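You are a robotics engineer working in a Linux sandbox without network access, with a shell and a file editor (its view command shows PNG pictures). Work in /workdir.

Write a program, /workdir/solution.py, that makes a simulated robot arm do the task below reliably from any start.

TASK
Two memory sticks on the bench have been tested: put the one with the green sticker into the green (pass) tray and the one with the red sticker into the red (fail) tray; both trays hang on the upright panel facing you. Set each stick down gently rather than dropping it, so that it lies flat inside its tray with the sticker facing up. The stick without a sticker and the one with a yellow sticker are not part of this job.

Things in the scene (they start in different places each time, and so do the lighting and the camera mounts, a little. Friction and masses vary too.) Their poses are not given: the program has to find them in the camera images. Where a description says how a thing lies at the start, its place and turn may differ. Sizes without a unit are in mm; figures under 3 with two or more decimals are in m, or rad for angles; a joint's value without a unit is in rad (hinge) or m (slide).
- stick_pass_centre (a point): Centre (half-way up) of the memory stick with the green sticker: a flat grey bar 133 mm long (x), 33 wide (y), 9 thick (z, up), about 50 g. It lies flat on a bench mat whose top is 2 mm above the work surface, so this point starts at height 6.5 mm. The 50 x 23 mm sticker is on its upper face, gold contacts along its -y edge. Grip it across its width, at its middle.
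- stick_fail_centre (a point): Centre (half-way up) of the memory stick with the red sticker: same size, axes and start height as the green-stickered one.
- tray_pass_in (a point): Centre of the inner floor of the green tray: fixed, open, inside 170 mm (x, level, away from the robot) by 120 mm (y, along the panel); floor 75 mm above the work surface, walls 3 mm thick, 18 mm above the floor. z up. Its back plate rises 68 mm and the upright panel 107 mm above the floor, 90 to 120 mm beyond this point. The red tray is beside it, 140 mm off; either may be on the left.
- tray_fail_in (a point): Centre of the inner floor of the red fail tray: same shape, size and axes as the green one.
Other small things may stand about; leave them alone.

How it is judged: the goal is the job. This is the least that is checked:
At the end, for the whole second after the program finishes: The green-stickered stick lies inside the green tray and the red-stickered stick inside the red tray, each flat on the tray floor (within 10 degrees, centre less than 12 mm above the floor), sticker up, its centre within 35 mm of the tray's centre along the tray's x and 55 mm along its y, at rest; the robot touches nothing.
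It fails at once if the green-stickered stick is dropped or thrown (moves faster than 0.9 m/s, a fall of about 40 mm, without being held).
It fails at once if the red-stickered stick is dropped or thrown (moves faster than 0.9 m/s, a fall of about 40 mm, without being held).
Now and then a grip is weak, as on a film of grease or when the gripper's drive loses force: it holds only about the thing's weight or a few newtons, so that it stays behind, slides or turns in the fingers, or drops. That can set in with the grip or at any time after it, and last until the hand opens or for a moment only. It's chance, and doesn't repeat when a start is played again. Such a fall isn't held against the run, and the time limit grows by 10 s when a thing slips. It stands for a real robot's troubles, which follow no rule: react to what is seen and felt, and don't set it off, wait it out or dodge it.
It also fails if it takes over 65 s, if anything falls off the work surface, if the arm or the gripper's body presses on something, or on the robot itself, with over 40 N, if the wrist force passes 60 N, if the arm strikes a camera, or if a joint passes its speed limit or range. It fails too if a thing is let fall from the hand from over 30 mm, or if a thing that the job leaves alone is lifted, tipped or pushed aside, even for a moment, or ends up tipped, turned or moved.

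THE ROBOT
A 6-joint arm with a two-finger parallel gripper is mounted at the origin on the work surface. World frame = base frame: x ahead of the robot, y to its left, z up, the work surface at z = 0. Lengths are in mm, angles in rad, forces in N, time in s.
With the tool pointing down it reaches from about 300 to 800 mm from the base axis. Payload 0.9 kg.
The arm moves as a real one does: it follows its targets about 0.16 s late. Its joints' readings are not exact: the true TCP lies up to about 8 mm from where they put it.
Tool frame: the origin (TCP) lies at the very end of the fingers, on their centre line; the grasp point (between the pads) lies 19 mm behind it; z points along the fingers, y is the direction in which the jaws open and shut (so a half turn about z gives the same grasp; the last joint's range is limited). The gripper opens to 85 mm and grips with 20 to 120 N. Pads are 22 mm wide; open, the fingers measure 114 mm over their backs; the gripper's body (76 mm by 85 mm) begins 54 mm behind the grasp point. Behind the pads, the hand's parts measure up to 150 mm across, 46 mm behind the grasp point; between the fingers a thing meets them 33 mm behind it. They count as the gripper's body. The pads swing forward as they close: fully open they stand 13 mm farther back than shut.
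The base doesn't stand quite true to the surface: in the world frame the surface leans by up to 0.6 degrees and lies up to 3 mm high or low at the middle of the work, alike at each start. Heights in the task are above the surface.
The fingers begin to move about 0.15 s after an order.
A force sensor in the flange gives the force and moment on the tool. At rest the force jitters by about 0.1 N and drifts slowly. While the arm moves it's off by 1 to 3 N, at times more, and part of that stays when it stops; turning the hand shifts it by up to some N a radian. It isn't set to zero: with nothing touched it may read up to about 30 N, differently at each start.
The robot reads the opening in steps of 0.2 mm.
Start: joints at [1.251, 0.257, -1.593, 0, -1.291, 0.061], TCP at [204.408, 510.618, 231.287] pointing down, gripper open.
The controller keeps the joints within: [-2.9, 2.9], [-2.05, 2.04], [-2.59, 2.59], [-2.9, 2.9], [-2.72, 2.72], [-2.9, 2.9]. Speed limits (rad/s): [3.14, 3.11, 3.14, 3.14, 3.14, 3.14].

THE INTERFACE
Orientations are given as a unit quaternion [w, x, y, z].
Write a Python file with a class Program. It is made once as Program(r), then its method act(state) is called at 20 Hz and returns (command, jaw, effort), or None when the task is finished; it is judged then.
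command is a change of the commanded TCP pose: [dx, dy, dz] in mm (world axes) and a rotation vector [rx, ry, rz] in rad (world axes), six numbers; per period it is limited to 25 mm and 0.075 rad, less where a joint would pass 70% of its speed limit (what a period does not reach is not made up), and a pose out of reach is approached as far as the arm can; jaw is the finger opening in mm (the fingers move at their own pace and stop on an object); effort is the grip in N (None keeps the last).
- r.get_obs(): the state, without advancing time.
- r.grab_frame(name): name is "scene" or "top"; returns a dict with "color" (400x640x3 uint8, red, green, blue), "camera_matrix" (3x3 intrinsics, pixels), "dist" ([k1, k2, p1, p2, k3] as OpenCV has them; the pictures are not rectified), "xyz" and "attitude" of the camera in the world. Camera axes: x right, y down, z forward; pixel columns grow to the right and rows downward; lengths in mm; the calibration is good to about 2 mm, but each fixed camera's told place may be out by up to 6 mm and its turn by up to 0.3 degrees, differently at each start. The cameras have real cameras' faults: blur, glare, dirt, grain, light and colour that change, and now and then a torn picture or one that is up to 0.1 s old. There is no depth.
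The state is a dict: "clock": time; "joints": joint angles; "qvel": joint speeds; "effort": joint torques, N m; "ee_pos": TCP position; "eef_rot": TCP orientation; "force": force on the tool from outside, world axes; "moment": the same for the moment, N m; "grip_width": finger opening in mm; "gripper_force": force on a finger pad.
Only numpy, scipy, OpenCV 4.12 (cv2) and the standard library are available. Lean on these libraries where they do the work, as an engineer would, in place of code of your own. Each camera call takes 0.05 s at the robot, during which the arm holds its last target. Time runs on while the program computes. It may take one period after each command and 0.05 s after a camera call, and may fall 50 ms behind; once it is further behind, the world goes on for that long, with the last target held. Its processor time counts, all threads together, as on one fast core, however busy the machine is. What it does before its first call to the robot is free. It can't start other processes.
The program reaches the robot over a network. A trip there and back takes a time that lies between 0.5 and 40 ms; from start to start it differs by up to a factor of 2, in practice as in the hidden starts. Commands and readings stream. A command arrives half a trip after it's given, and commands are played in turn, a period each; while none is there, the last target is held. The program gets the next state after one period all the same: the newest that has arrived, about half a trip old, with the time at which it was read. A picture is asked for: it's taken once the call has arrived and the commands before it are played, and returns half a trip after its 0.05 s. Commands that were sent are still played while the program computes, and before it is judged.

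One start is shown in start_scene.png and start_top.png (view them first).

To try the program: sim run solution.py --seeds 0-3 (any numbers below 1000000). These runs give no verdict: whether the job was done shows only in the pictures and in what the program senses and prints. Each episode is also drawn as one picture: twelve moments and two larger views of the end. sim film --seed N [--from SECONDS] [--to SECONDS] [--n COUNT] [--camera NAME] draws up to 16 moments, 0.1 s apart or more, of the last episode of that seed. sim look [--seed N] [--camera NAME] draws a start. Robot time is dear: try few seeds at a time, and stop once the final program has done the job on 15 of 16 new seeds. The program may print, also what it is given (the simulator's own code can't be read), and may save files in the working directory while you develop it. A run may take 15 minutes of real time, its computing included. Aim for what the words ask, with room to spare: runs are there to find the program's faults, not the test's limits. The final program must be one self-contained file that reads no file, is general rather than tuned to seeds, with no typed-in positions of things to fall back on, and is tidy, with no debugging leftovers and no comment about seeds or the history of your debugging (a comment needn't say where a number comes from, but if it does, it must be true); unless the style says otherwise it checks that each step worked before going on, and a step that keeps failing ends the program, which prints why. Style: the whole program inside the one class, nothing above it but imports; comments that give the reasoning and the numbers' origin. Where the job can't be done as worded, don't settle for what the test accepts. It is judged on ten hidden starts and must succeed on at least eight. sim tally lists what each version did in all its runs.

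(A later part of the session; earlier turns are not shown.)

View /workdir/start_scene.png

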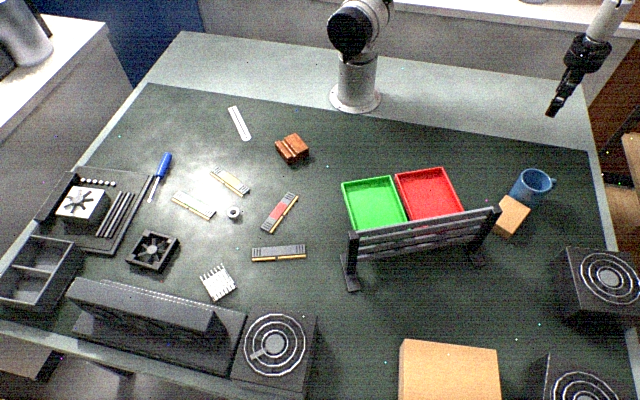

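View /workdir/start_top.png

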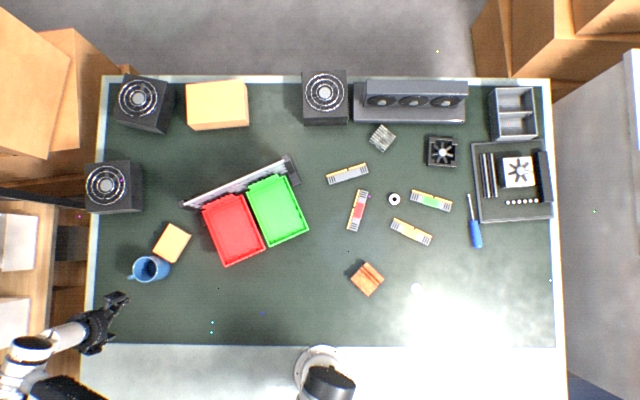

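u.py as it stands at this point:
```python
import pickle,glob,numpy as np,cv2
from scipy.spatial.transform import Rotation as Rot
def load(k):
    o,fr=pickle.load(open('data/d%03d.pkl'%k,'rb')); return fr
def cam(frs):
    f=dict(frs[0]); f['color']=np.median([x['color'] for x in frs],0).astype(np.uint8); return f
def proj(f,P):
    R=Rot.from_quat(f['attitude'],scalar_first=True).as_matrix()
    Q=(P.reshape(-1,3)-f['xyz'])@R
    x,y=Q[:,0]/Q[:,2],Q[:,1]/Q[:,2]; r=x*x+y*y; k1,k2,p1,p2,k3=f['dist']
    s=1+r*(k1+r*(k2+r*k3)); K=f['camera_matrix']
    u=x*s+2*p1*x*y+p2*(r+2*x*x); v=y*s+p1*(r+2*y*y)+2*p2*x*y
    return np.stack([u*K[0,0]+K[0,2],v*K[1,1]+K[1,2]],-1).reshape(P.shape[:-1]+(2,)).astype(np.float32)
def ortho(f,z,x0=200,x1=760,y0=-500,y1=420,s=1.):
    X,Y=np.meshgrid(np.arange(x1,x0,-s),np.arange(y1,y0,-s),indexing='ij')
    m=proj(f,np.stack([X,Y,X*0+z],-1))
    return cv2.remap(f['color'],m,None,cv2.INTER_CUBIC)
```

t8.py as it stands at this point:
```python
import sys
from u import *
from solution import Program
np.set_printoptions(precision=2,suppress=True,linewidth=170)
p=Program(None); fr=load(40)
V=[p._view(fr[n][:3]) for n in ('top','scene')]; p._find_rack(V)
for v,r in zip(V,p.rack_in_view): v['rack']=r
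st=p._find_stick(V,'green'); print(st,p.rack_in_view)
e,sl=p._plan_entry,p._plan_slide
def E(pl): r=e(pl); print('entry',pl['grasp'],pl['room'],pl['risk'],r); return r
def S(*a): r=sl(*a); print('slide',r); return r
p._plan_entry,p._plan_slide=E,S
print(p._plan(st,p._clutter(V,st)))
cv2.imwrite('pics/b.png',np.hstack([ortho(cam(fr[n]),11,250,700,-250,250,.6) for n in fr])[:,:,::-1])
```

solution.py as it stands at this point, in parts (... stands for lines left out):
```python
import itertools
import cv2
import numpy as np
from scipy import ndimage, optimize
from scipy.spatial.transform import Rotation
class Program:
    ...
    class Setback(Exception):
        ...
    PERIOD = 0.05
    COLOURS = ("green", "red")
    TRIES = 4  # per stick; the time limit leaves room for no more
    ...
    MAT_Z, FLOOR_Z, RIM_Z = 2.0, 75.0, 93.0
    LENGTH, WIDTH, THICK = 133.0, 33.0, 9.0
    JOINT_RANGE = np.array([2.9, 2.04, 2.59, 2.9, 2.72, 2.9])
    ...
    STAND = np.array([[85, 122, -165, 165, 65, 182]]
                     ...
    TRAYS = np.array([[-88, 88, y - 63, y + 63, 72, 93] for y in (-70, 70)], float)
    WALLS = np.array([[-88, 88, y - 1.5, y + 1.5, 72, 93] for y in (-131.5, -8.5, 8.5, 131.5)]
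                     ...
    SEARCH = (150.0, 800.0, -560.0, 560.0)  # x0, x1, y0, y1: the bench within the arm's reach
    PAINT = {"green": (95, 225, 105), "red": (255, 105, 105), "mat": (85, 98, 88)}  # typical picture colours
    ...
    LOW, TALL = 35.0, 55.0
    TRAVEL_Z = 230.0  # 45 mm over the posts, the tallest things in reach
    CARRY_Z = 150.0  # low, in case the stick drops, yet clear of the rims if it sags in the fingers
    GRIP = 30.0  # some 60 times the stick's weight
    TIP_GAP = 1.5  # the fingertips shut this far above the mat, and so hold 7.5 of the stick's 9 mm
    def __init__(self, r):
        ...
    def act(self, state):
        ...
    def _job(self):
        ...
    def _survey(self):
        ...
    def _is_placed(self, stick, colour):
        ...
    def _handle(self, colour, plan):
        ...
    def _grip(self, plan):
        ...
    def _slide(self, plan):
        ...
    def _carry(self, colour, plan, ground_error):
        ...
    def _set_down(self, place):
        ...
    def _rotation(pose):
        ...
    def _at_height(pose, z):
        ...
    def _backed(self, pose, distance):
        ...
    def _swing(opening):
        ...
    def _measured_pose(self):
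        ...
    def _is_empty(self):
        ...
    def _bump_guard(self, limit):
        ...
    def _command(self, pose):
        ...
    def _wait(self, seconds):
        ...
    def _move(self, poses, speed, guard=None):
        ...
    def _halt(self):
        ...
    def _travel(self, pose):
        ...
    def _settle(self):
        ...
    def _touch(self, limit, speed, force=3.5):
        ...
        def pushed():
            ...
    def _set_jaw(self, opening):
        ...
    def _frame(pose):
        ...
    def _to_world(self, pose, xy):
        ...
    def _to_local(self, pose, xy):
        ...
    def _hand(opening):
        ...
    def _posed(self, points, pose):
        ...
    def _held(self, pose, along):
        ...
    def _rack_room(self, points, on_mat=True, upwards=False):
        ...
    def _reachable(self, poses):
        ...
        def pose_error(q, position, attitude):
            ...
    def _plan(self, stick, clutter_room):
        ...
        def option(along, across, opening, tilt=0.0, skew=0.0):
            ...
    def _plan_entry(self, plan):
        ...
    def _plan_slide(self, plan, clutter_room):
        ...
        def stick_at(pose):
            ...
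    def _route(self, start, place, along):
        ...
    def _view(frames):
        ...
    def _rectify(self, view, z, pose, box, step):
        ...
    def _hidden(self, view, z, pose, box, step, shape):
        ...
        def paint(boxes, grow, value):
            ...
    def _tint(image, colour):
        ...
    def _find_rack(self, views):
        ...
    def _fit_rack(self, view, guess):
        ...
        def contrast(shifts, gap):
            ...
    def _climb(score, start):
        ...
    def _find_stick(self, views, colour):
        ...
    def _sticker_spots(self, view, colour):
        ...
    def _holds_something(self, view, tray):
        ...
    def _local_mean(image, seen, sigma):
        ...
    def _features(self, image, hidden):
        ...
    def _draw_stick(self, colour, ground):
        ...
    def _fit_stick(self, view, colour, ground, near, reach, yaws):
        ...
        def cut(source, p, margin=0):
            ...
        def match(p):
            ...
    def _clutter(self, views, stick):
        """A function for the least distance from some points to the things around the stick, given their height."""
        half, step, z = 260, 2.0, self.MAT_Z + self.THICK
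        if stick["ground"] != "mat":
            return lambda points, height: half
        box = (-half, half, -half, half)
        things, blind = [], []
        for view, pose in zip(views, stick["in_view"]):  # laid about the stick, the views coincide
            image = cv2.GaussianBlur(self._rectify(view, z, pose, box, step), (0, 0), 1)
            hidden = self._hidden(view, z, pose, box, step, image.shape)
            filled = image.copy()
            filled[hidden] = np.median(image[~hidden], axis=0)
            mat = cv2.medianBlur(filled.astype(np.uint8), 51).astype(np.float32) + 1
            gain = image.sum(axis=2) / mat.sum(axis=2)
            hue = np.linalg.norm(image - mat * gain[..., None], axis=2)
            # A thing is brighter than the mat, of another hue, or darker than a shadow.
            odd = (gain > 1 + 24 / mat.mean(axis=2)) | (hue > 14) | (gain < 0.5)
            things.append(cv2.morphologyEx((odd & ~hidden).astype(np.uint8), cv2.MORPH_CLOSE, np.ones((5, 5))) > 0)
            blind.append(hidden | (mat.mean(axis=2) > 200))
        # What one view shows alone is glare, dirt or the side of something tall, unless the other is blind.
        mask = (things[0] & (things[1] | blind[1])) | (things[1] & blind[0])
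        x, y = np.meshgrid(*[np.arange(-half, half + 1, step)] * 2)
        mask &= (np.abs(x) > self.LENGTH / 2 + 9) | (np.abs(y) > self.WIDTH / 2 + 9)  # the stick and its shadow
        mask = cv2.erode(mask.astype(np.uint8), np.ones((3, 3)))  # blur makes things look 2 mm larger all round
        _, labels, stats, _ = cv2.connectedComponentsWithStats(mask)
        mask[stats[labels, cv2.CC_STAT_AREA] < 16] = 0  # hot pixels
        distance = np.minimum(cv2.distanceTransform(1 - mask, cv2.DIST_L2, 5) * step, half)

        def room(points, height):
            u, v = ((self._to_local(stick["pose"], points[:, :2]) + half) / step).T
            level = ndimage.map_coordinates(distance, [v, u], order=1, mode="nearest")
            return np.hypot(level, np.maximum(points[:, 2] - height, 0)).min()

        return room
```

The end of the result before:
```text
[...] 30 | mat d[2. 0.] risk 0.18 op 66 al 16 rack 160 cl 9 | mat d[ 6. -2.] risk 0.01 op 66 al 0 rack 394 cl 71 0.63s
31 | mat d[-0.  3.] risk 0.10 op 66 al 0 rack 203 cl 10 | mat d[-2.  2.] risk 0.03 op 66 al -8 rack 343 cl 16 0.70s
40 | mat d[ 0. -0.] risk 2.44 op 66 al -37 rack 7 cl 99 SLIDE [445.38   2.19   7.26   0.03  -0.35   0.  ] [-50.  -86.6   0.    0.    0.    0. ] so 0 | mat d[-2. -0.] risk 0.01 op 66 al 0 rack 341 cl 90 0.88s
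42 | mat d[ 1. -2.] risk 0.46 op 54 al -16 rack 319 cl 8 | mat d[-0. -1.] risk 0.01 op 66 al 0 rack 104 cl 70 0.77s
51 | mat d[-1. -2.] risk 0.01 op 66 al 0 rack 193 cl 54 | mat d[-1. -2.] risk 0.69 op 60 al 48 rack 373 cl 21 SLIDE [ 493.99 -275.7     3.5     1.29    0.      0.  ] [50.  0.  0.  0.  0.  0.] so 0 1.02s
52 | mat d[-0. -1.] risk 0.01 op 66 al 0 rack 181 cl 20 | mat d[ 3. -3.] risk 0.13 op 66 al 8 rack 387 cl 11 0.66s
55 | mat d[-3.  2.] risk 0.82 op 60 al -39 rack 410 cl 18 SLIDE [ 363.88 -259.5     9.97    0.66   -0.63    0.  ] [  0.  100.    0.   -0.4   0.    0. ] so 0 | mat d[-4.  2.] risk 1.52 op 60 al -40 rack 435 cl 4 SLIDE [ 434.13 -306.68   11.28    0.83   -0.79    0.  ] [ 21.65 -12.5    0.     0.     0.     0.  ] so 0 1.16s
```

```bash
cd /workdir; OMP_NUM_THREADS=1 python3 t7.py "[4,51,55,42,11]" >/dev/null; cp pics/a.png pics/a0.png; sed -i 's/np.uint8), 51)/np.uint8), 81)/' solution.py;  OMP_NUM_THREADS=1 python3 t7.py "[4,51,55,42,11]"; python3 -c "
import cv2,numpy as np
a=[cv2.resize(cv2.imread('pics/'+n),None,fx=2,fy=2,interpolation=0) for n in ('a0.png','a.png')]
cv2.imwrite('pics/b.png',np.vstack([a[0][:,:1900],a[1][:,:1900],a[0][:,1900:],a[1][:,1900:]]))"
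```

View /workdir/pics/b.png

```text
4 | mat d[-5.  3.] risk 0.01 op 66 al 0 rack 112 cl 103 | mat d[-6.  4.] risk 0.12 op 66 al 0 rack 285 cl 10 0.71s
51 | mat d[-1. -2.] risk 0.01 op 66 al 0 rack 193 cl 54 | mat d[-1. -2.] risk 0.40 op 54 al 0 rack 421 cl 8 0.76s
55 | mat d[-3.  2.] risk 0.10 op 66 al 0 rack 351 cl 10 | mat d[-4.  2.] risk 0.10 op 66 al 0 rack 375 cl 10 0.70s
42 | mat d[ 1. -2.] risk 0.46 op 54 al -16 rack 319 cl 8 | mat d[-0. -1.] risk 0.01 op 66 al 0 rack 104 cl 70 0.81s
11 | mat d[0. 0.] risk 0.09 op 60 al 8 rack 203 cl 12 | mat d[ -5. -10.] risk 0.04 op 66 al 8 rack 280 cl 16 0.82s
```

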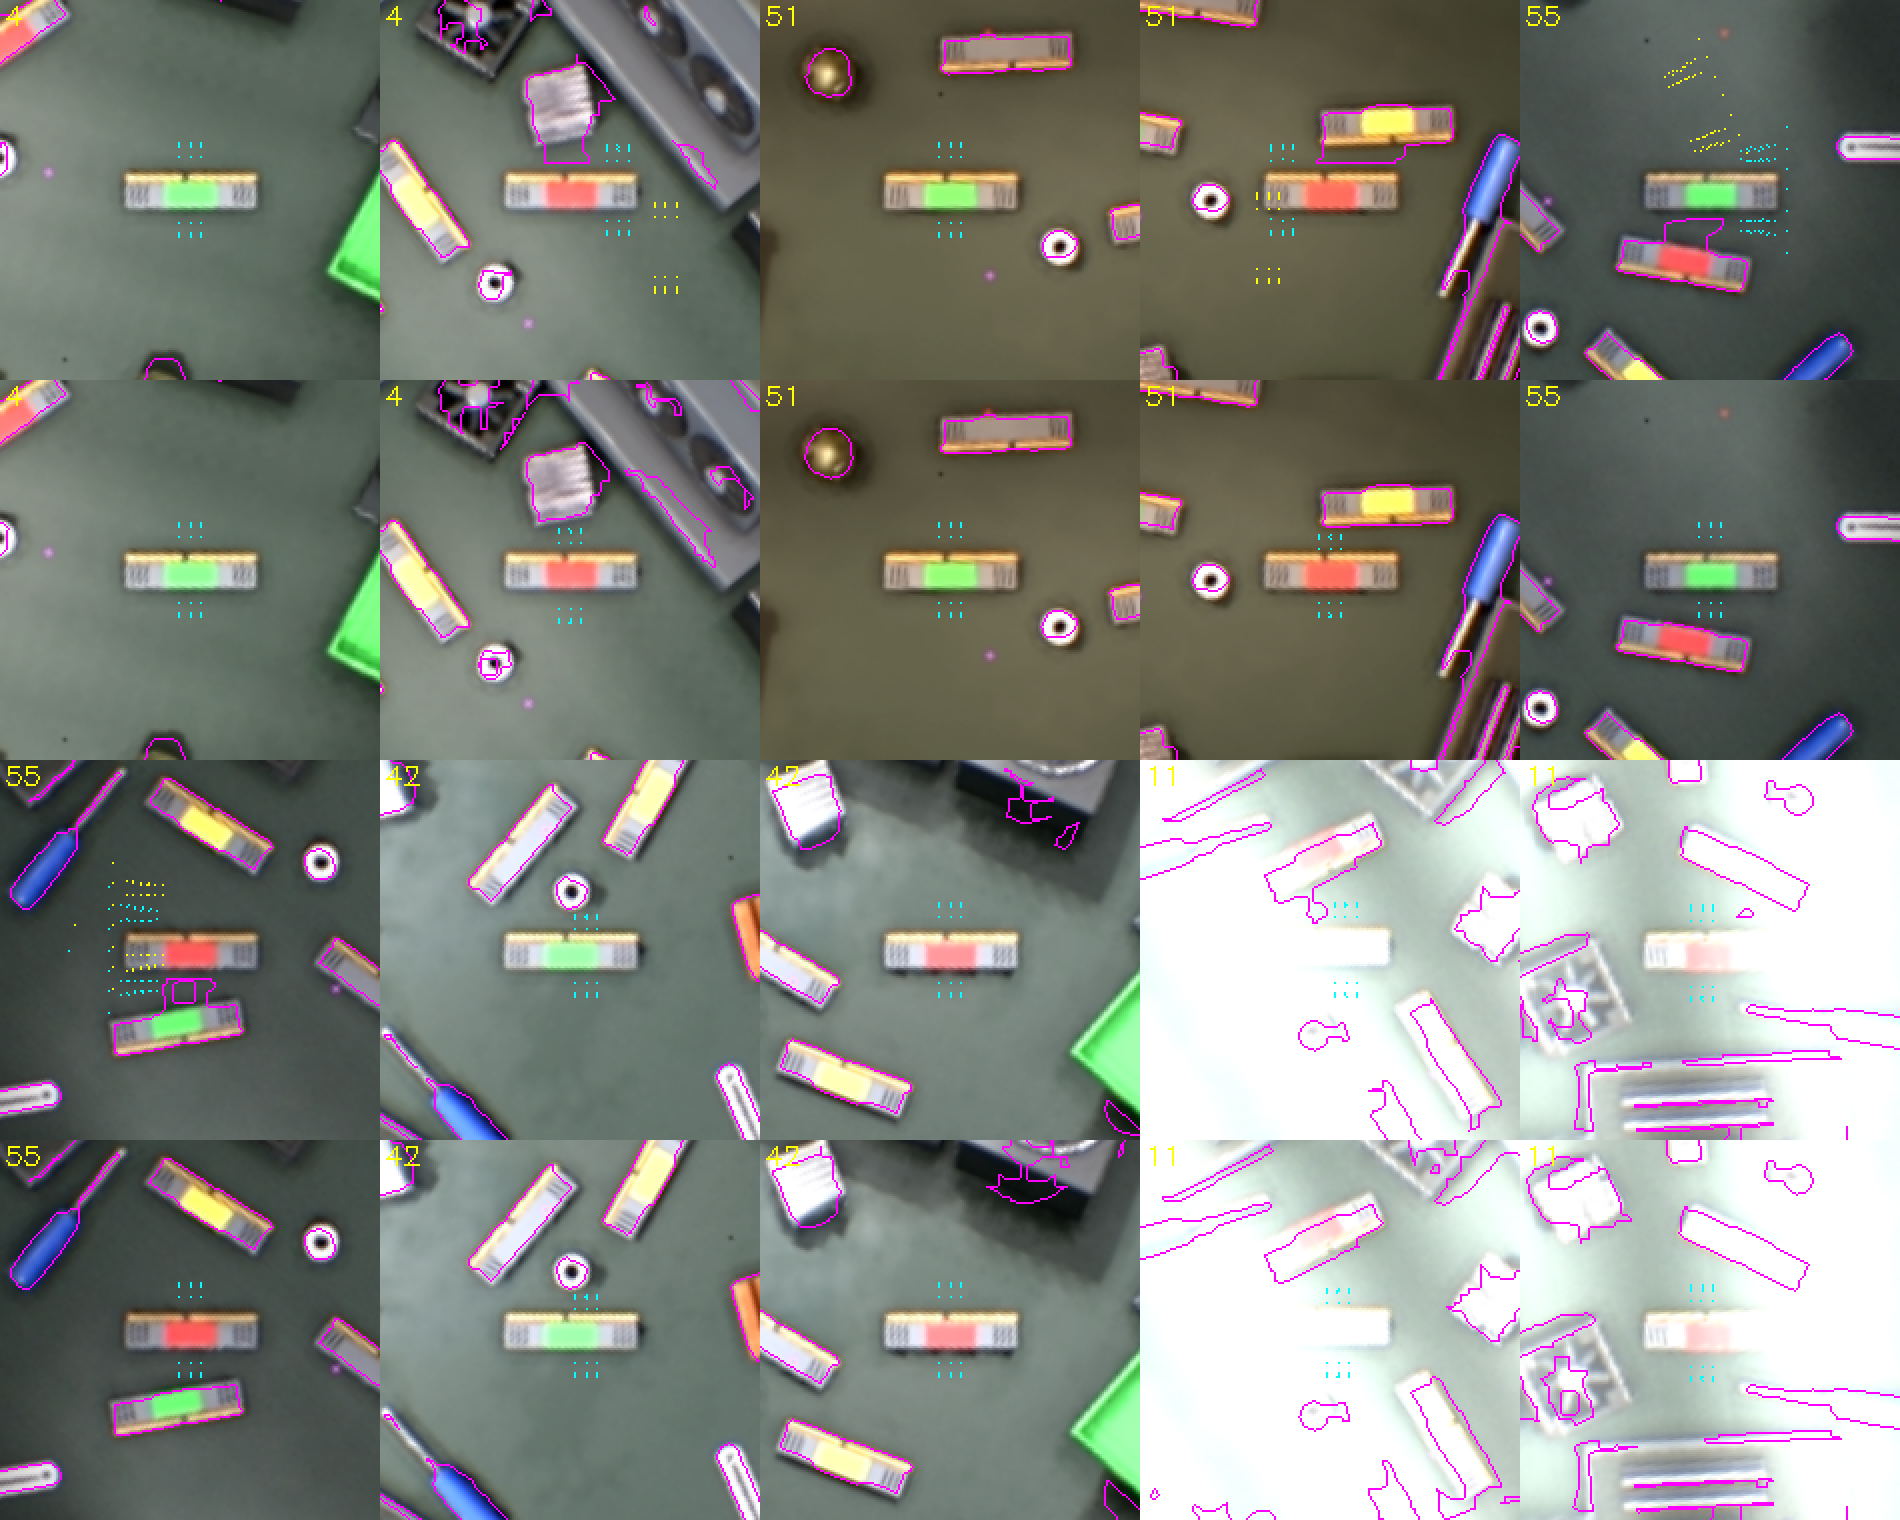

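```bash
cd /workdir; python3 - <<'E'
s=open('solution.py').read()
a="            return np.hypot(level, np.maximum(points[:, 2] - height, 0)).min()"
assert a in s
s=s.replace(a,"            # A gap overhead counts double, since height is an upper bound.\n            return np.hypot(level, 2 * np.maximum(points[:, 2] - height, 0)).min()")
open('solution.py','w').write(s)
E
cat > dbg_tail.py <<'E'


_P=Program
class Program(_P):
    def __init__(s,r):
        super().__init__(r); s.log=[]; s.views=[]; np.set_printoptions(precision=2,suppress=True,linewidth=170)
    def act(s,st):
        c=super().act(st); s.log.append((st,s.target.copy(),s.jaw))
        if c is None:
            import pickle
            n='logs/r%.3f.pkl'%s.views[0][0]['xyz'][0]; pickle.dump((s.log,s.views),open(n,'wb')); print(n)
        return c
    def _find_stick(s,views,c):
        if c=='green': s.views.append([dict(v,image=v['image'].astype(np.uint8)) for v in views])
        st=super()._find_stick(views,c)
        if st and st['ground']!='mat': print(' see',c,'in',st['ground'],s._to_local(s.rack,st['pose'][:2])-(0,s.tray_y[st['ground']]),round(np.sin(st['pose'][2]-s.rack[2]),2))
        elif st: print(' see',c,st['pose'])
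        return st
    def _handle(s,c,p):
        print('%.1f'%s.state['clock'],c,{k:(round(float(v),2) if np.isscalar(v) else v) for k,v in p.items()})
        yield from super()._handle(c,p)
    def _touch(s,*a):
        t=yield from super()._touch(*a); print('  %.1f touch'%s.state['clock'],t and (t[0][:3],int(t[1]))); return t
E
cat > run.sh <<'E'
cat solution.py dbg_tail.py > dbg.py; sim run dbg.py --seeds $1
E
sh run.sh 0,15,29,40
```

```text
seed 0: ran (52.28 s, 5.1 s of it while the program computed)
  peaks (forces smoothed over 0.04 s; joint_speed as a share of its limit): {'wrist_N': 29.49, 'joint_speed': 0.42}
  printed:
     see green [490.63 -27.57   3.7 ]
     see red [ 521.48 -209.22    5.28]
    0.0 red {'risk': 0.02, 'grasp': array([ 518.95, -210.84,    3.5 ,   -1.  ,    0.  ,    0.  ]), 'opening': 66.0, 'along': 0.0, 'room': 137.58, 'regrip': 0.0, 'tight': 0.0, 'slide': None, 'standoff': 0.0}
      7.7 touch (array([ 519.05, -210.59,   -0.65]), -1)
      13.7 touch (array([508.45, 202.15,  78.94]), 1)
     see green [490.55 -27.55   3.7 ]
     see red in red [ 2.01 -0.07] -0.01
    16.6 green {'risk': 0.79, 'grasp': array([458.11, -47.89,   8.66,   0.56,  -0.49,   0.  ]), 'opening': 60.0, 'along': -38.29, 'room': 25.22, 'regrip': 1.0, 'tight': 1.0, 'slide': array([ 458.11, -122.89,    8.66,    0.56,   -0.49,    0.  ]), 'standoff': 0.0}
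      25.3 touch (array([460.64, -46.15,   3.85]), -1)
      28.2 touch (array([ 457.78, -121.73,    9.82]), -1)
     see green [489.61 -99.72   3.67]
     see red in red [ 2.05 -0.08] -0.01
    31.8 green {'risk': 0.03, 'grasp': array([ 484.2 , -106.34,    3.5 ,    0.53,    0.  ,    0.  ]), 'opening': 66.0, 'along': -8.0, 'room': 23.84, 'regrip': 0.0, 'tight': 1.0, 'slide': None, 'standoff': 0.0}
      40.7 touch (array([ 484.35, -106.09,   -1.21]), -1)
      45.9 touch (array([529.1 ,  63.46,  78.61]), 1)
     see green in green [1.35 1.87] 0.01
     see red in red [ 1.96 -0.14] -0.01
    Done: both sticks are seen lying in their trays.
    logs/r395.662.pkl
seed 15: ran (50.65 s, 3.48 s of it while the program computed)
  peaks (forces smoothed over 0.04 s; joint_speed as a share of its limit): {'wrist_N': 21.04, 'joint_speed': 0.45}
  printed:
     see green [ 667.03 -229.5     2.08]
     see red [541.96 -10.7    1.03]
    0.0 green {'risk': 0.02, 'grasp': array([ 670.91, -236.5 ,    3.5 ,   -1.07,    0.  ,    0.  ]), 'opening': 66.0, 'along': 8.0, 'room': 195.09, 'regrip': 0.0, 'tight': 0.0, 'slide': None, 'standoff': 0.0}
      7.5 touch (array([ 670.93, -236.48,   -0.58]), -1)
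      14.0 touch (array([531.12, 219.24,  78.71]), 1)
     see green in green [8.35 2.05] 0.0
     see red [541.96 -10.6    1.03]
    16.9 red {'risk': 0.8, 'grasp': array([522.57, -42.88,   7.26,   1.03,  -0.35,   0.  ]), 'opening': 60.0, 'along': -37.66, 'room': 20.09, 'regrip': 1.0, 'tight': 1.0, 'slide': array([ 560.07, -107.84,    7.26,    1.43,   -0.35,    0.  ]), 'standoff': 0.0}
      25.3 touch (array([523.76, -40.93,   2.33]), 1)
      28.1 touch (array([ 559.47, -106.93,    8.97]), 1)
     see green in green [8.32 2.16] 0.0
     see red [564.79 -69.8    1.41]
    31.8 red {'risk': 0.01, 'grasp': array([564.79, -69.8 ,   3.5 ,   1.41,   0.  ,   0.  ]), 'opening': 66.0, 'along': 0.0, 'room': 45.54, 'regrip': 0.0, 'tight': 0.0, 'slide': None, 'standoff': 0.0}
      39.0 touch (array([564.91, -69.52,  -1.51]), 1)
      44.6 touch (array([552.53,  80.54,  78.41]), -1)
     see green in green [8.31 2.09] 0.0
     see red in red [-3.93  1.68] -0.0
    Done: both sticks are seen lying in their trays.
    logs/r385.816.pkl
seed 29: ran (38.18 s, 2.96 s of it while the program computed)
  peaks (forces smoothed over 0.04 s; joint_speed as a share of its limit): {'wrist_N': 23.73, 'joint_speed': 0.43}
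  printed:
     see green [454.23 -20.83   1.24]
     see red [ 579.51 -319.55    5.44]
    0.0 red {'risk': 0.01, 'grasp': array([ 579.51, -319.55,    3.5 ,   -0.85,    0.  ,    0.  ]), 'opening': 66.0, 'along': 0.0, 'room': 271.74, 'regrip': 0.0, 'tight': 0.0, 'slide': None, 'standoff': 0.0}
      7.7 touch (array([ 579.51, -319.54,   -0.07]), -1)
      14.3 touch (array([480.8 , 232.4 ,  78.93]), 1)
     see green [454.27 -20.86   1.24]
     see red in red [ 3.33 -3.91] -0.0
    17.1 green {'risk': 0.35, 'grasp': array([446.17, -34.98,   3.5 ,   1.24,   0.  ,   0.  ]), 'opening': 66.0, 'along': -16.0, 'room': 12.19, 'regrip': 0.0, 'tight': 1.0, 'slide': array([ 446.17, -109.98,    3.5 ,    0.84,    0.  ,    0.  ]), 'standoff': 0.0}
      25.6 touch (array([446.28, -34.65,  -1.58]), -1)
      32.1 touch (array([502.27,  92.94,  78.55]), -1)
     see green in green [ 1.54 -2.66] -0.01
     see red in red [ 3.27 -3.83] -0.0
    Done: both sticks are seen lying in their trays.
    logs/r414.127.pkl
seed 40: ran (52.15 s, 4.29 s of it while the program computed)
  peaks (forces smoothed over 0.04 s; joint_speed as a share of its limit): {'wrist_N': 35.36, 'joint_speed': 0.45}
  printed:
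     see green [481.89  -8.65   2.92]
     see red [ 335.24 -396.36    5.19]
    0.0 red {'risk': 0.01, 'grasp': array([ 335.24, -396.36,    3.5 ,   -1.1 ,    0.  ,    0.  ]), 'opening': 66.0, 'along': 0.0, 'room': 341.1, 'regrip': 0.0, 'tight': 0.0, 'slide': None, 'standoff': 0.0}
      8.0 touch (array([ 335.3 , -396.13,    0.96]), -1)
      14.7 touch (array([542.28,  62.87,  77.47]), -1)
     see green [481.88  -8.59   2.92]
     see red in red [3.19 0.88] -0.0
    17.8 green {'risk': 2.35, 'grasp': array([445.37,   2.18,   7.26,   0.03,  -0.35,   0.  ]), 'opening': 66.0, 'along': -37.66, 'room': 6.92, 'regrip': 1.0, 'tight': 1.0, 'slide': array([337.11, -60.32,   7.26,   0.43,  -0.35,   0.  ]), 'standoff': 0.0}
      26.3 touch (array([447.83,   2.54,   1.26]), -1)
      30.1 touch (array([337.11, -59.67,   7.  ]), -1)
     see green [373.84 -39.59   3.56]
     see red in red [3.23 0.96] -0.0
    33.5 green {'risk': 0.01, 'grasp': array([373.84, -39.59,   3.5 ,   0.42,   0.  ,   0.  ]), 'opening': 66.0, 'along': 0.0, 'room': 59.15, 'regrip': 0.0, 'tight': 0.0, 'slide': None, 'standoff': 0.0}
      40.7 touch (array([374.  , -39.34,  -1.49]), -1)
      46.2 touch (array([511.03, 199.39,  78.83]), 1)
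     see green in green [1.62 1.55] 0.01
     see red in red [3.14 0.92] -0.0
    Done: both sticks are seen lying in their trays.
    logs/r393.675.pkl
seed 0 drawn, picture: /workdir/pics/film_64_0.png
seed 15 drawn, picture: /workdir/pics/film_64_15.png
seed 29 drawn, picture: /workdir/pics/film_64_29.png
seed 40 drawn, picture: /workdir/pics/film_64_40.png
4 run
```

View /workdir/pics/film_64_40.png

```bash
cd /workdir; sim tally; cat > t10.py <<'E'
import sys
from u import *
np.set_printoptions(precision=1,suppress=True,linewidth=160)
log,_=pickle.load(open(sys.argv[1],'rb')); f0=log[0][0]['force']
for s,p,j in log[::int(sys.argv[4])]:
    if float(sys.argv[2])<s['clock']<float(sys.argv[3]): print('%.2f'%s['clock'],p[:3],s['ee_pos'],s['force']-f0,'w %.1f gf %.1f'%(s['grip_width'],s['gripper_force']),j,'qv %.2f'%abs(s['qvel']).max())
E
python3 t10.py logs/r393.675.pkl 17 34 3
```

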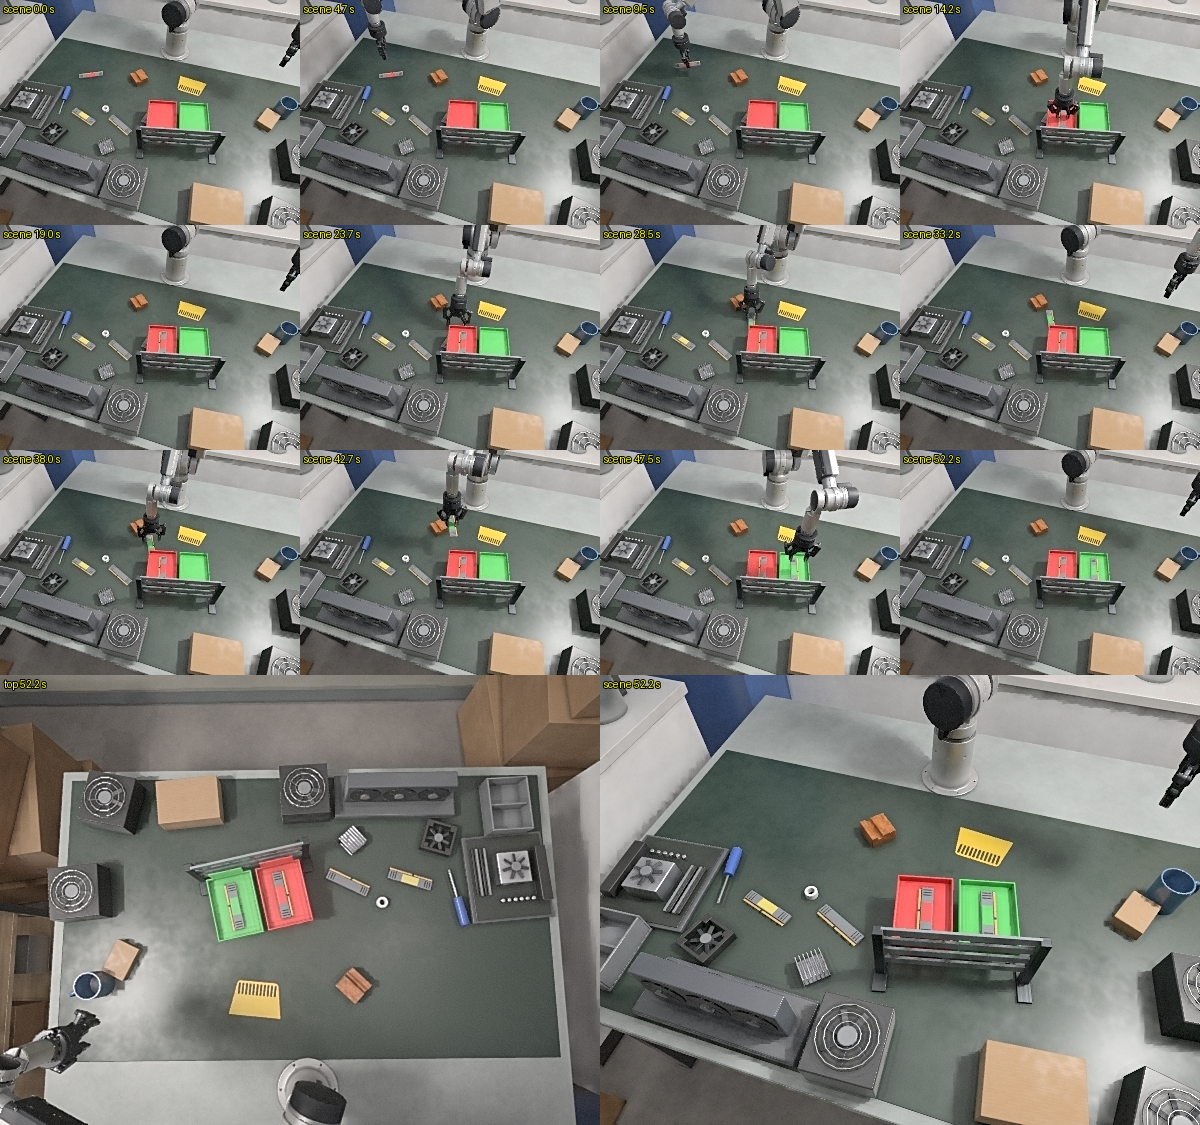

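```text
version 1, grab.py: 2 runs, on seeds 0-1; peak wrist force 0 N, highest fall 0 mm, largest shift of a thing to be left alone 0 mm
version 2, grab.py: 14 runs, on seeds 2-15; peak wrist force 0 N, highest fall 0 mm, largest shift of a thing to be left alone 0 mm
version 3, exp1.py: 3 runs, on seeds 1,3,10; peak wrist force 36 N, highest fall 0 mm, largest shift of a thing to be left alone 0 mm
version 4, grab.py: 40 runs, on seeds 16-55; peak wrist force 0 N, highest fall 0 mm, largest shift of a thing to be left alone 0 mm
version 5, exp2.py: 1 runs, on seeds 3; peak wrist force 1 N, highest fall 0 mm, largest shift of a thing to be left alone 0 mm
version 6, dbg.py: 4 runs, on seeds 0,15,29,40; peak wrist force 35 N, highest fall 0 mm, largest shift of a thing to be left alone 0 mm
The program as it stands hasn't run.
17.11 [344.8 425.6 230.5] [422.2 348.  232.6] [ 1.  -0.4 -1.7] w 48.9 gf 0.0 49.0 qv 0.86
17.26 [287.5 466.6 230.6] [374.3 399.7 233.3] [ 1.5 -1.1 -0.8] w 48.9 gf 0.0 49.0 qv 0.86
17.41 [234.5 495.6 230.7] [320.2 444.9 233.6] [-0.7 -0.4  0.4] w 48.9 gf 0.0 49.0 qv 0.86
17.56 [207.3 508.9 230.7] [263.5 481.2 233.7] [0.9 0.8 0.3] w 48.9 gf 0.0 49.0 qv 0.73
17.71 [204.3 510.3 230.7] [221.7 502.2 233.9] [-0.7 -0.8 -0.6] w 48.9 gf 0.0 49.0 qv 0.39
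19.40 [212.6 504.3 230.7] [204.4 510.6 231.3] [ 0.2 -0.8  0.1] w 48.9 gf 0.0 66 qv 0.00
19.55 [245.7 480.4 230.7] [205.7 509.9 231.1] [-0.5  0.7  0. ] w 50.4 gf 0.0 66 qv 0.10
19.70 [297.2 436.2 230.6] [225.6 495.7 229.5] [-0.9  1.1  0.6] w 66.0 gf 0.0 66 qv 0.47
19.85 [344.7 383.  230.5] [268.5 463.5 229.9] [-1.2  2.2 -0.7] w 66.0 gf 0.0 66 qv 0.78
20.00 [384.3 323.8 230.4] [318.7 415.6 230.4] [ 0.1 -0.4 -1.3] w 66.0 gf 0.0 66 qv 0.87
20.15 [415.  259.4 230.3] [363.2 359.7 230.6] [-0.2  0.   0.3] w 66.0 gf 0.0 66 qv 0.90
20.30 [435.8 191.1 230.3] [399.1 297.9 230.6] [0.8 0.8 1. ] w 66.0 gf 0.0 66 qv 0.92
20.45 [445.8 120.5 230.2] [425.6 231.5 230.6] [-0.4  0.7 -0. ] w 66.0 gf 0.0 66 qv 0.94
20.60 [445.1  52.6 230.1] [441.9 162.  230.6] [1.3 0.9 0.5] w 66.0 gf 0.0 66 qv 0.96
20.75 [439.8  12.1 230. ] [447.4  91.6 230.6] [-0.1 -0.8  0.3] w 66.0 gf 0.0 66 qv 0.93
20.90 [438.5   2.  227.6] [443.6  35.9 231. ] [ 0.9 -1.8 -0.6] w 66.0 gf 0.0 66 qv 0.60
21.05 [438.5   2.  205.5] [440.2   8.6 230.6] [-0.1 -1.   0.3] w 66.0 gf 0.0 66 qv 0.19
21.20 [438.5   2.  161.4] [440.1   3.8 220.5] [-0.7 -0.6  1.3] w 66.0 gf 0.0 66 qv 0.38
21.35 [438.5   2.  124.7] [440.9   3.7 189.5] [0.3 0.1 2.7] w 66.0 gf 0.0 66 qv 0.74
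21.50 [438.5   2.  110. ] [439.9   3.6 147.1] [ 0.7 -0.2 -0.2] w 66.0 gf 0.0 66 qv 0.65
21.65 [438.5   2.  110. ] [438.7   3.5 119.9] [-0.2 -0.1 -0.1] w 66.0 gf 0.0 66 qv 0.30
21.80 [438.5   2.  110. ] [438.9   3.2 112.6] [-0.7 -0.5  0.1] w 66.0 gf 0.0 66 qv 0.06
21.95 [438.5   2.  108.5] [439.3   2.7 112. ] [-0.4 -0.7  0.4] w 66.0 gf 0.0 66 qv 0.01
22.10 [438.5   2.  102.5] [439.2   2.4 110.9] [-0.4 -0.7  0.7] w 66.0 gf 0.0 66 qv 0.04
22.25 [438.5   2.   92.5] [439.    2.3 106.8] [-0.4 -0.   0.7] w 66.0 gf 0.0 66 qv 0.12
22.40 [438.5   2.   82. ] [438.9   2.3  98.5] [-0.3 -1.  -0.4] w 66.0 gf 0.0 66 qv 0.19
22.55 [438.5   2.   71.5] [438.6   2.3  88.1] [-0.3 -1.   0.1] w 66.0 gf 0.0 66 qv 0.20
22.70 [438.5   2.   61. ] [438.6   2.2  77.6] [ 0.3 -0.2  1.4] w 66.0 gf 0.0 66 qv 0.21
22.85 [438.5   2.   50.5] [438.7   2.2  67.2] [-0.3  0.  -0.1] w 66.0 gf 0.0 66 qv 0.21
23.00 [438.5   2.   40. ] [438.7   2.2  56.8] [-0.2 -0.5  0.2] w 66.0 gf 0.0 66 qv 0.22
23.15 [438.5   2.   31.1] [438.7   2.2  46.3] [-0.3 -0.6  0.7] w 66.0 gf 0.0 66 qv 0.22
23.30 [438.5   2.   26.6] [438.5   2.2  36.2] [-0.4 -0.2  0.7] w 66.0 gf 0.0 66 qv 0.18
23.45 [438.5   2.   26.1] [438.4   2.2  29.3] [-0.6 -0.9  0.4] w 66.0 gf 0.0 66 qv 0.10
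23.60 [438.5   2.   26.1] [438.5   2.2  26.9] [-0.6 -0.9  0.4] w 66.0 gf 0.0 66 qv 0.02
23.75 [438.5   2.   26.1] [438.8   2.3  26.9] [-0.  -0.9  0.6] w 66.0 gf 0.0 66 qv 0.00
23.90 [439.1   2.   24.4] [438.9   2.3  26.9] [-0.7 -1.   1.1] w 66.0 gf 0.0 66 qv 0.00
24.05 [439.7   2.   22.7] [438.8   2.3  25.7] [-0.4 -0.6  0.4] w 66.0 gf 0.0 66 qv 0.04
24.20 [440.4   2.   21. ] [438.8   2.3  23.7] [ 0.3 -0.5  0. ] w 66.0 gf 0.0 66 qv 0.04
24.35 [441.    2.   19.4] [438.7   2.2  21.6] [ 0.  -0.5  0.8] w 66.0 gf 0.0 66 qv 0.04
24.50 [441.6   2.1  17.7] [438.8   2.1  19.6] [-0.6 -0.6  0.4] w 66.0 gf 0.0 66 qv 0.04
24.65 [442.2   2.1  16. ] [440.4   2.2  18.5] [-0.7 -0.6  0.1] w 66.0 gf 0.0 66 qv 0.04
24.80 [442.8   2.1  14.3] [441.6   2.3  17.2] [-0.5 -0.2 -0.6] w 66.0 gf 0.0 66 qv 0.04
24.95 [443.4   2.1  12.6] [442.4   2.4  15.7] [-0.6 -0.3  0.1] w 66.0 gf 0.0 66 qv 0.04
25.10 [444.    2.1  11. ] [443.1   2.4  14.1] [-0.2 -0.5  0.2] w 66.0 gf 0.0 66 qv 0.04
25.25 [444.6   2.2   9.3] [443.7   2.4  12.4] [-0.6 -1.   0.7] w 66.0 gf 0.0 66 qv 0.04
25.40 [445.2   2.2   7.6] [444.4   2.4  10.7] [-0.5 -0.8  0.2] w 66.0 gf 0.0 66 qv 0.04
25.55 [445.8   2.2   5.9] [445.    2.5   9.1] [-0.2 -1.2 -0.1] w 66.0 gf 0.0 66 qv 0.04
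25.70 [446.5   2.2   4.3] [445.6   2.5   7.4] [-0.8 -0.8  0. ] w 66.0 gf 0.0 66 qv 0.04
25.85 [447.1   2.2   2.6] [446.2   2.5   5.7] [-0.5 -0.6  0.1] w 66.0 gf 0.0 66 qv 0.04
26.00 [447.7   2.3   0.9] [446.8   2.5   4.1] [-0.8 -0.8  0.4] w 66.0 gf 0.0 66 qv 0.04
26.15 [448.3   2.3  -0.8] [447.5   2.5   2.4] [-0.4 -0.7  0.3] w 66.0 gf 0.0 66 qv 0.04
26.30 [447.4   2.5   2.4] [448.    2.5   0.9] [-9.8 -0.1 19.8] w 66.0 gf 9.7 66 qv 0.02
26.45 [445.3   2.5   8.2] [448.    2.5   0.7] [-13.1   1.2  22.2] w 66.0 gf 10.9 66 qv 0.03
26.60 [445.3   2.5   8.2] [448.4   2.2   5. ] [-0.8 -0.6 -0.5] w 66.0 gf 0.0 66 qv 0.12
26.75 [445.3   2.5   8.2] [448.    2.3   8.8] [ 0.2 -0.2 -0.3] w 66.0 gf 0.0 0 qv 0.04
26.90 [445.3   2.5   8.2] [446.4   2.2   8.7] [-0.4 -0.4 -0.3] w 57.8 gf 0.0 0 qv 0.01
27.05 [445.3   2.5   8.2] [446.    2.1   8.8] [-1.1 -1.7  9.5] w 35.5 gf 21.6 0 qv 0.02
27.20 [445.3   2.5  11.2] [446.2   2.2   9.1] [-0.3 -0.6  2.1] w 34.6 gf 26.1 0 qv 0.00
27.35 [442.    0.5  11.2] [445.    2.2   9.5] [-0.9 -0.7 -0.9] w 32.3 gf 17.5 0 qv 0.06
27.50 [433.7  -4.2  11.2] [443.9   2.9  11.3] [ 0.6 -0.1 -0.4] w 32.3 gf 14.9 0 qv 0.31
27.65 [422.1 -10.9  11.2] [438.1   0.6  11.5] [ 0.1 -0.3  0. ] w 32.3 gf 14.9 0 qv 0.72
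27.80 [410.5 -17.6  11.2] [428.2  -5.1  11.5] [ 0.6 -0.4  0.2] w 32.3 gf 14.9 0 qv 0.98
27.95 [398.9 -24.3  11.2] [416.9 -11.9  11.6] [ 0.1  0.3 -0.6] w 32.3 gf 14.9 0 qv 1.03
28.10 [387.3 -31.   11.2] [405.4 -18.7  11.6] [-0.1 -0.6 -1.3] w 32.3 gf 14.8 0 qv 1.01
28.25 [375.7 -37.7  11.2] [393.8 -25.5  11.6] [-0.4 -0.1 -0.3] w 32.3 gf 14.8 0 qv 0.97
28.40 [364.1 -44.4  11.2] [382.3 -32.2  11.6] [-0.5 -0.1 -0.6] w 32.3 gf 14.8 0 qv 0.92
28.55 [352.5 -51.1  11.2] [370.7 -38.9  11.7] [-0.8 -0.8 -0.3] w 32.3 gf 14.8 0 qv 0.87
28.70 [342.6 -56.9  11.2] [359.2 -45.6  11.7] [ 0.  -0.7 -0.2] w 32.3 gf 14.8 0 qv 0.81
28.85 [337.6 -59.7  11.2] [348.3 -52.1  11.7] [-0.9  0.1 -1.1] w 32.3 gf 14.8 0 qv 0.63
29.00 [337.1 -60.   11.2] [340.9 -56.7  11.8] [-0.9  0.2 -0.4] w 32.3 gf 14.8 0 qv 0.33
29.15 [337.1 -60.   11.2] [338.  -58.6  11.8] [ 0.3 -1.3 -0.1] w 32.3 gf 14.8 0 qv 0.08
29.30 [337.1 -60.   10.7] [337.4 -59.1  11.7] [-0.2 -0.8 -0.2] w 32.3 gf 14.8 0 qv 0.01
29.45 [337.1 -60.    9.3] [337.3 -59.3  11.7] [-0.1 -0.7 -0.1] w 32.3 gf 14.8 0 qv 0.02
29.60 [337.1 -60.    7.9] [337.5 -59.2  11.7] [ 0.  -0.8  0.3] w 32.3 gf 14.7 0 qv 0.04
29.75 [337.1 -60.    6.4] [337.6 -59.5  10.3] [-0.1 -0.8  0.3] w 32.3 gf 14.7 0 qv 0.05
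29.90 [337.1 -60.    5. ] [337.2 -59.6   8.2] [-0.5 -0.8  2.5] w 32.3 gf 16.4 0 qv 0.04
30.05 [337.1 -59.7   7. ] [337.3 -59.7   6.6] [-1.2 -0.4 16.8] w 32.8 gf 17.8 66 qv 0.05
30.20 [337.1 -59.7   7. ] [337.7 -59.9   6.5] [-0.3 -0.2 21.5] w 32.9 gf 15.2 66 qv 0.04
30.35 [337.1 -59.7   7. ] [337.  -59.8   6.2] [-0.5 -1.   0.3] w 48.6 gf 0.0 66 qv 0.03
30.50 [337.1 -59.7   7. ] [336.7 -59.9   6.2] [-0.2 -0.7  0.4] w 66.0 gf 0.0 66 qv 0.01
30.65 [334.  -61.1  16.4] [336.9 -60.    7. ] [-0.4 -0.4 -0.1] w 66.0 gf 0.0 66 qv 0.02
30.80 [330.9 -62.5  25.8] [335.3 -59.6  10.9] [-0.2 -0.6 -0.7] w 66.0 gf 0.0 66 qv 0.25
30.95 [330.9 -62.5  41.7] [333.1 -60.8  22.4] [-1.  -1.  -0.7] w 66.0 gf 0.0 66 qv 0.27
31.10 [330.9 -62.5  81.5] [330.7 -61.5  32.6] [-0.4 -1.1 -0.7] w 66.0 gf 0.0 66 qv 0.38
31.25 [330.9 -62.5 137.2] [326.7 -61.1  56.8] [-1.  -1.  -1.6] w 66.0 gf 0.0 66 qv 0.81
31.40 [330.9 -62.5 190.2] [328.8 -61.7 104.8] [ 0.2  0.1 -0.5] w 66.0 gf 0.0 66 qv 1.06
31.55 [330.9 -62.5 222. ] [330.1 -62.4 159.4] [-0.7 -1.1  0.8] w 66.0 gf 0.0 66 qv 0.94
31.70 [332.6 -59.5 230. ] [330.1 -62.9 202.8] [-0.5 -0.1  1.1] w 66.0 gf 0.0 66 qv 0.56
31.85 [347.8 -32.8 230. ] [330.  -62.5 223.9] [-0.7 -1.3  0.2] w 66.0 gf 0.0 66 qv 0.17
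32.00 [372.7  23.1 230.1] [337.7 -49.2 230.2] [-1.5 -1.3  0. ] w 66.0 gf 0.0 66 qv 0.72
32.15 [389.   92.7 230.2] [357.7 -11.2 231.3] [ 0.9 -2.1  0.8] w 66.0 gf 0.0 66 qv 1.29
32.30 [392.1 164.  230.3] [379.4  50.9 231.4] [ 0.5 -1.3 -0.8] w 66.0 gf 0.0 66 qv 1.39
32.45 [382.8 234.9 230.4] [391.4 121.4 231.8] [ 1.9 -0.4 -0.4] w 66.0 gf 0.0 66 qv 1.26
32.60 [362.2 303.5 230.5] [389.4 192.9 232. ] [-0.  -0.1  0.9] w 66.0 gf 0.0 66 qv 1.15
32.75 [330.9 368.1 230.5] [374.9 262.9 232.2] [ 0.9 -0.9  0.1] w 66.0 gf 0.0 66 qv 1.05
32.90 [288.8 426.1 230.6] [349.3 329.6 232.4] [ 0.4 -1.3 -0.8] w 66.0 gf 0.0 66 qv 0.98
33.05 [241.9 475.5 230.7] [313.6 391.4 232.5] [ 0.5 -2.4  0.4] w 66.0 gf 0.0 66 qv 0.92
33.20 [211.8 503.4 230.7] [270.  447.1 232.5] [ 0.7  0.1 -0.9] w 66.0 gf 0.0 66 qv 0.82
33.35 [204.3 510.3 230.7] [229.5 486.3 232.1] [ 0.5 -0.1  0.2] w 66.0 gf 0.0 66 qv 0.50
33.50 [206.9 508.1 230.7] [208.8 505.  231.7] [-0.5 -0.1  0. ] w 66.0 gf 0.0 66 qv 0.14
```

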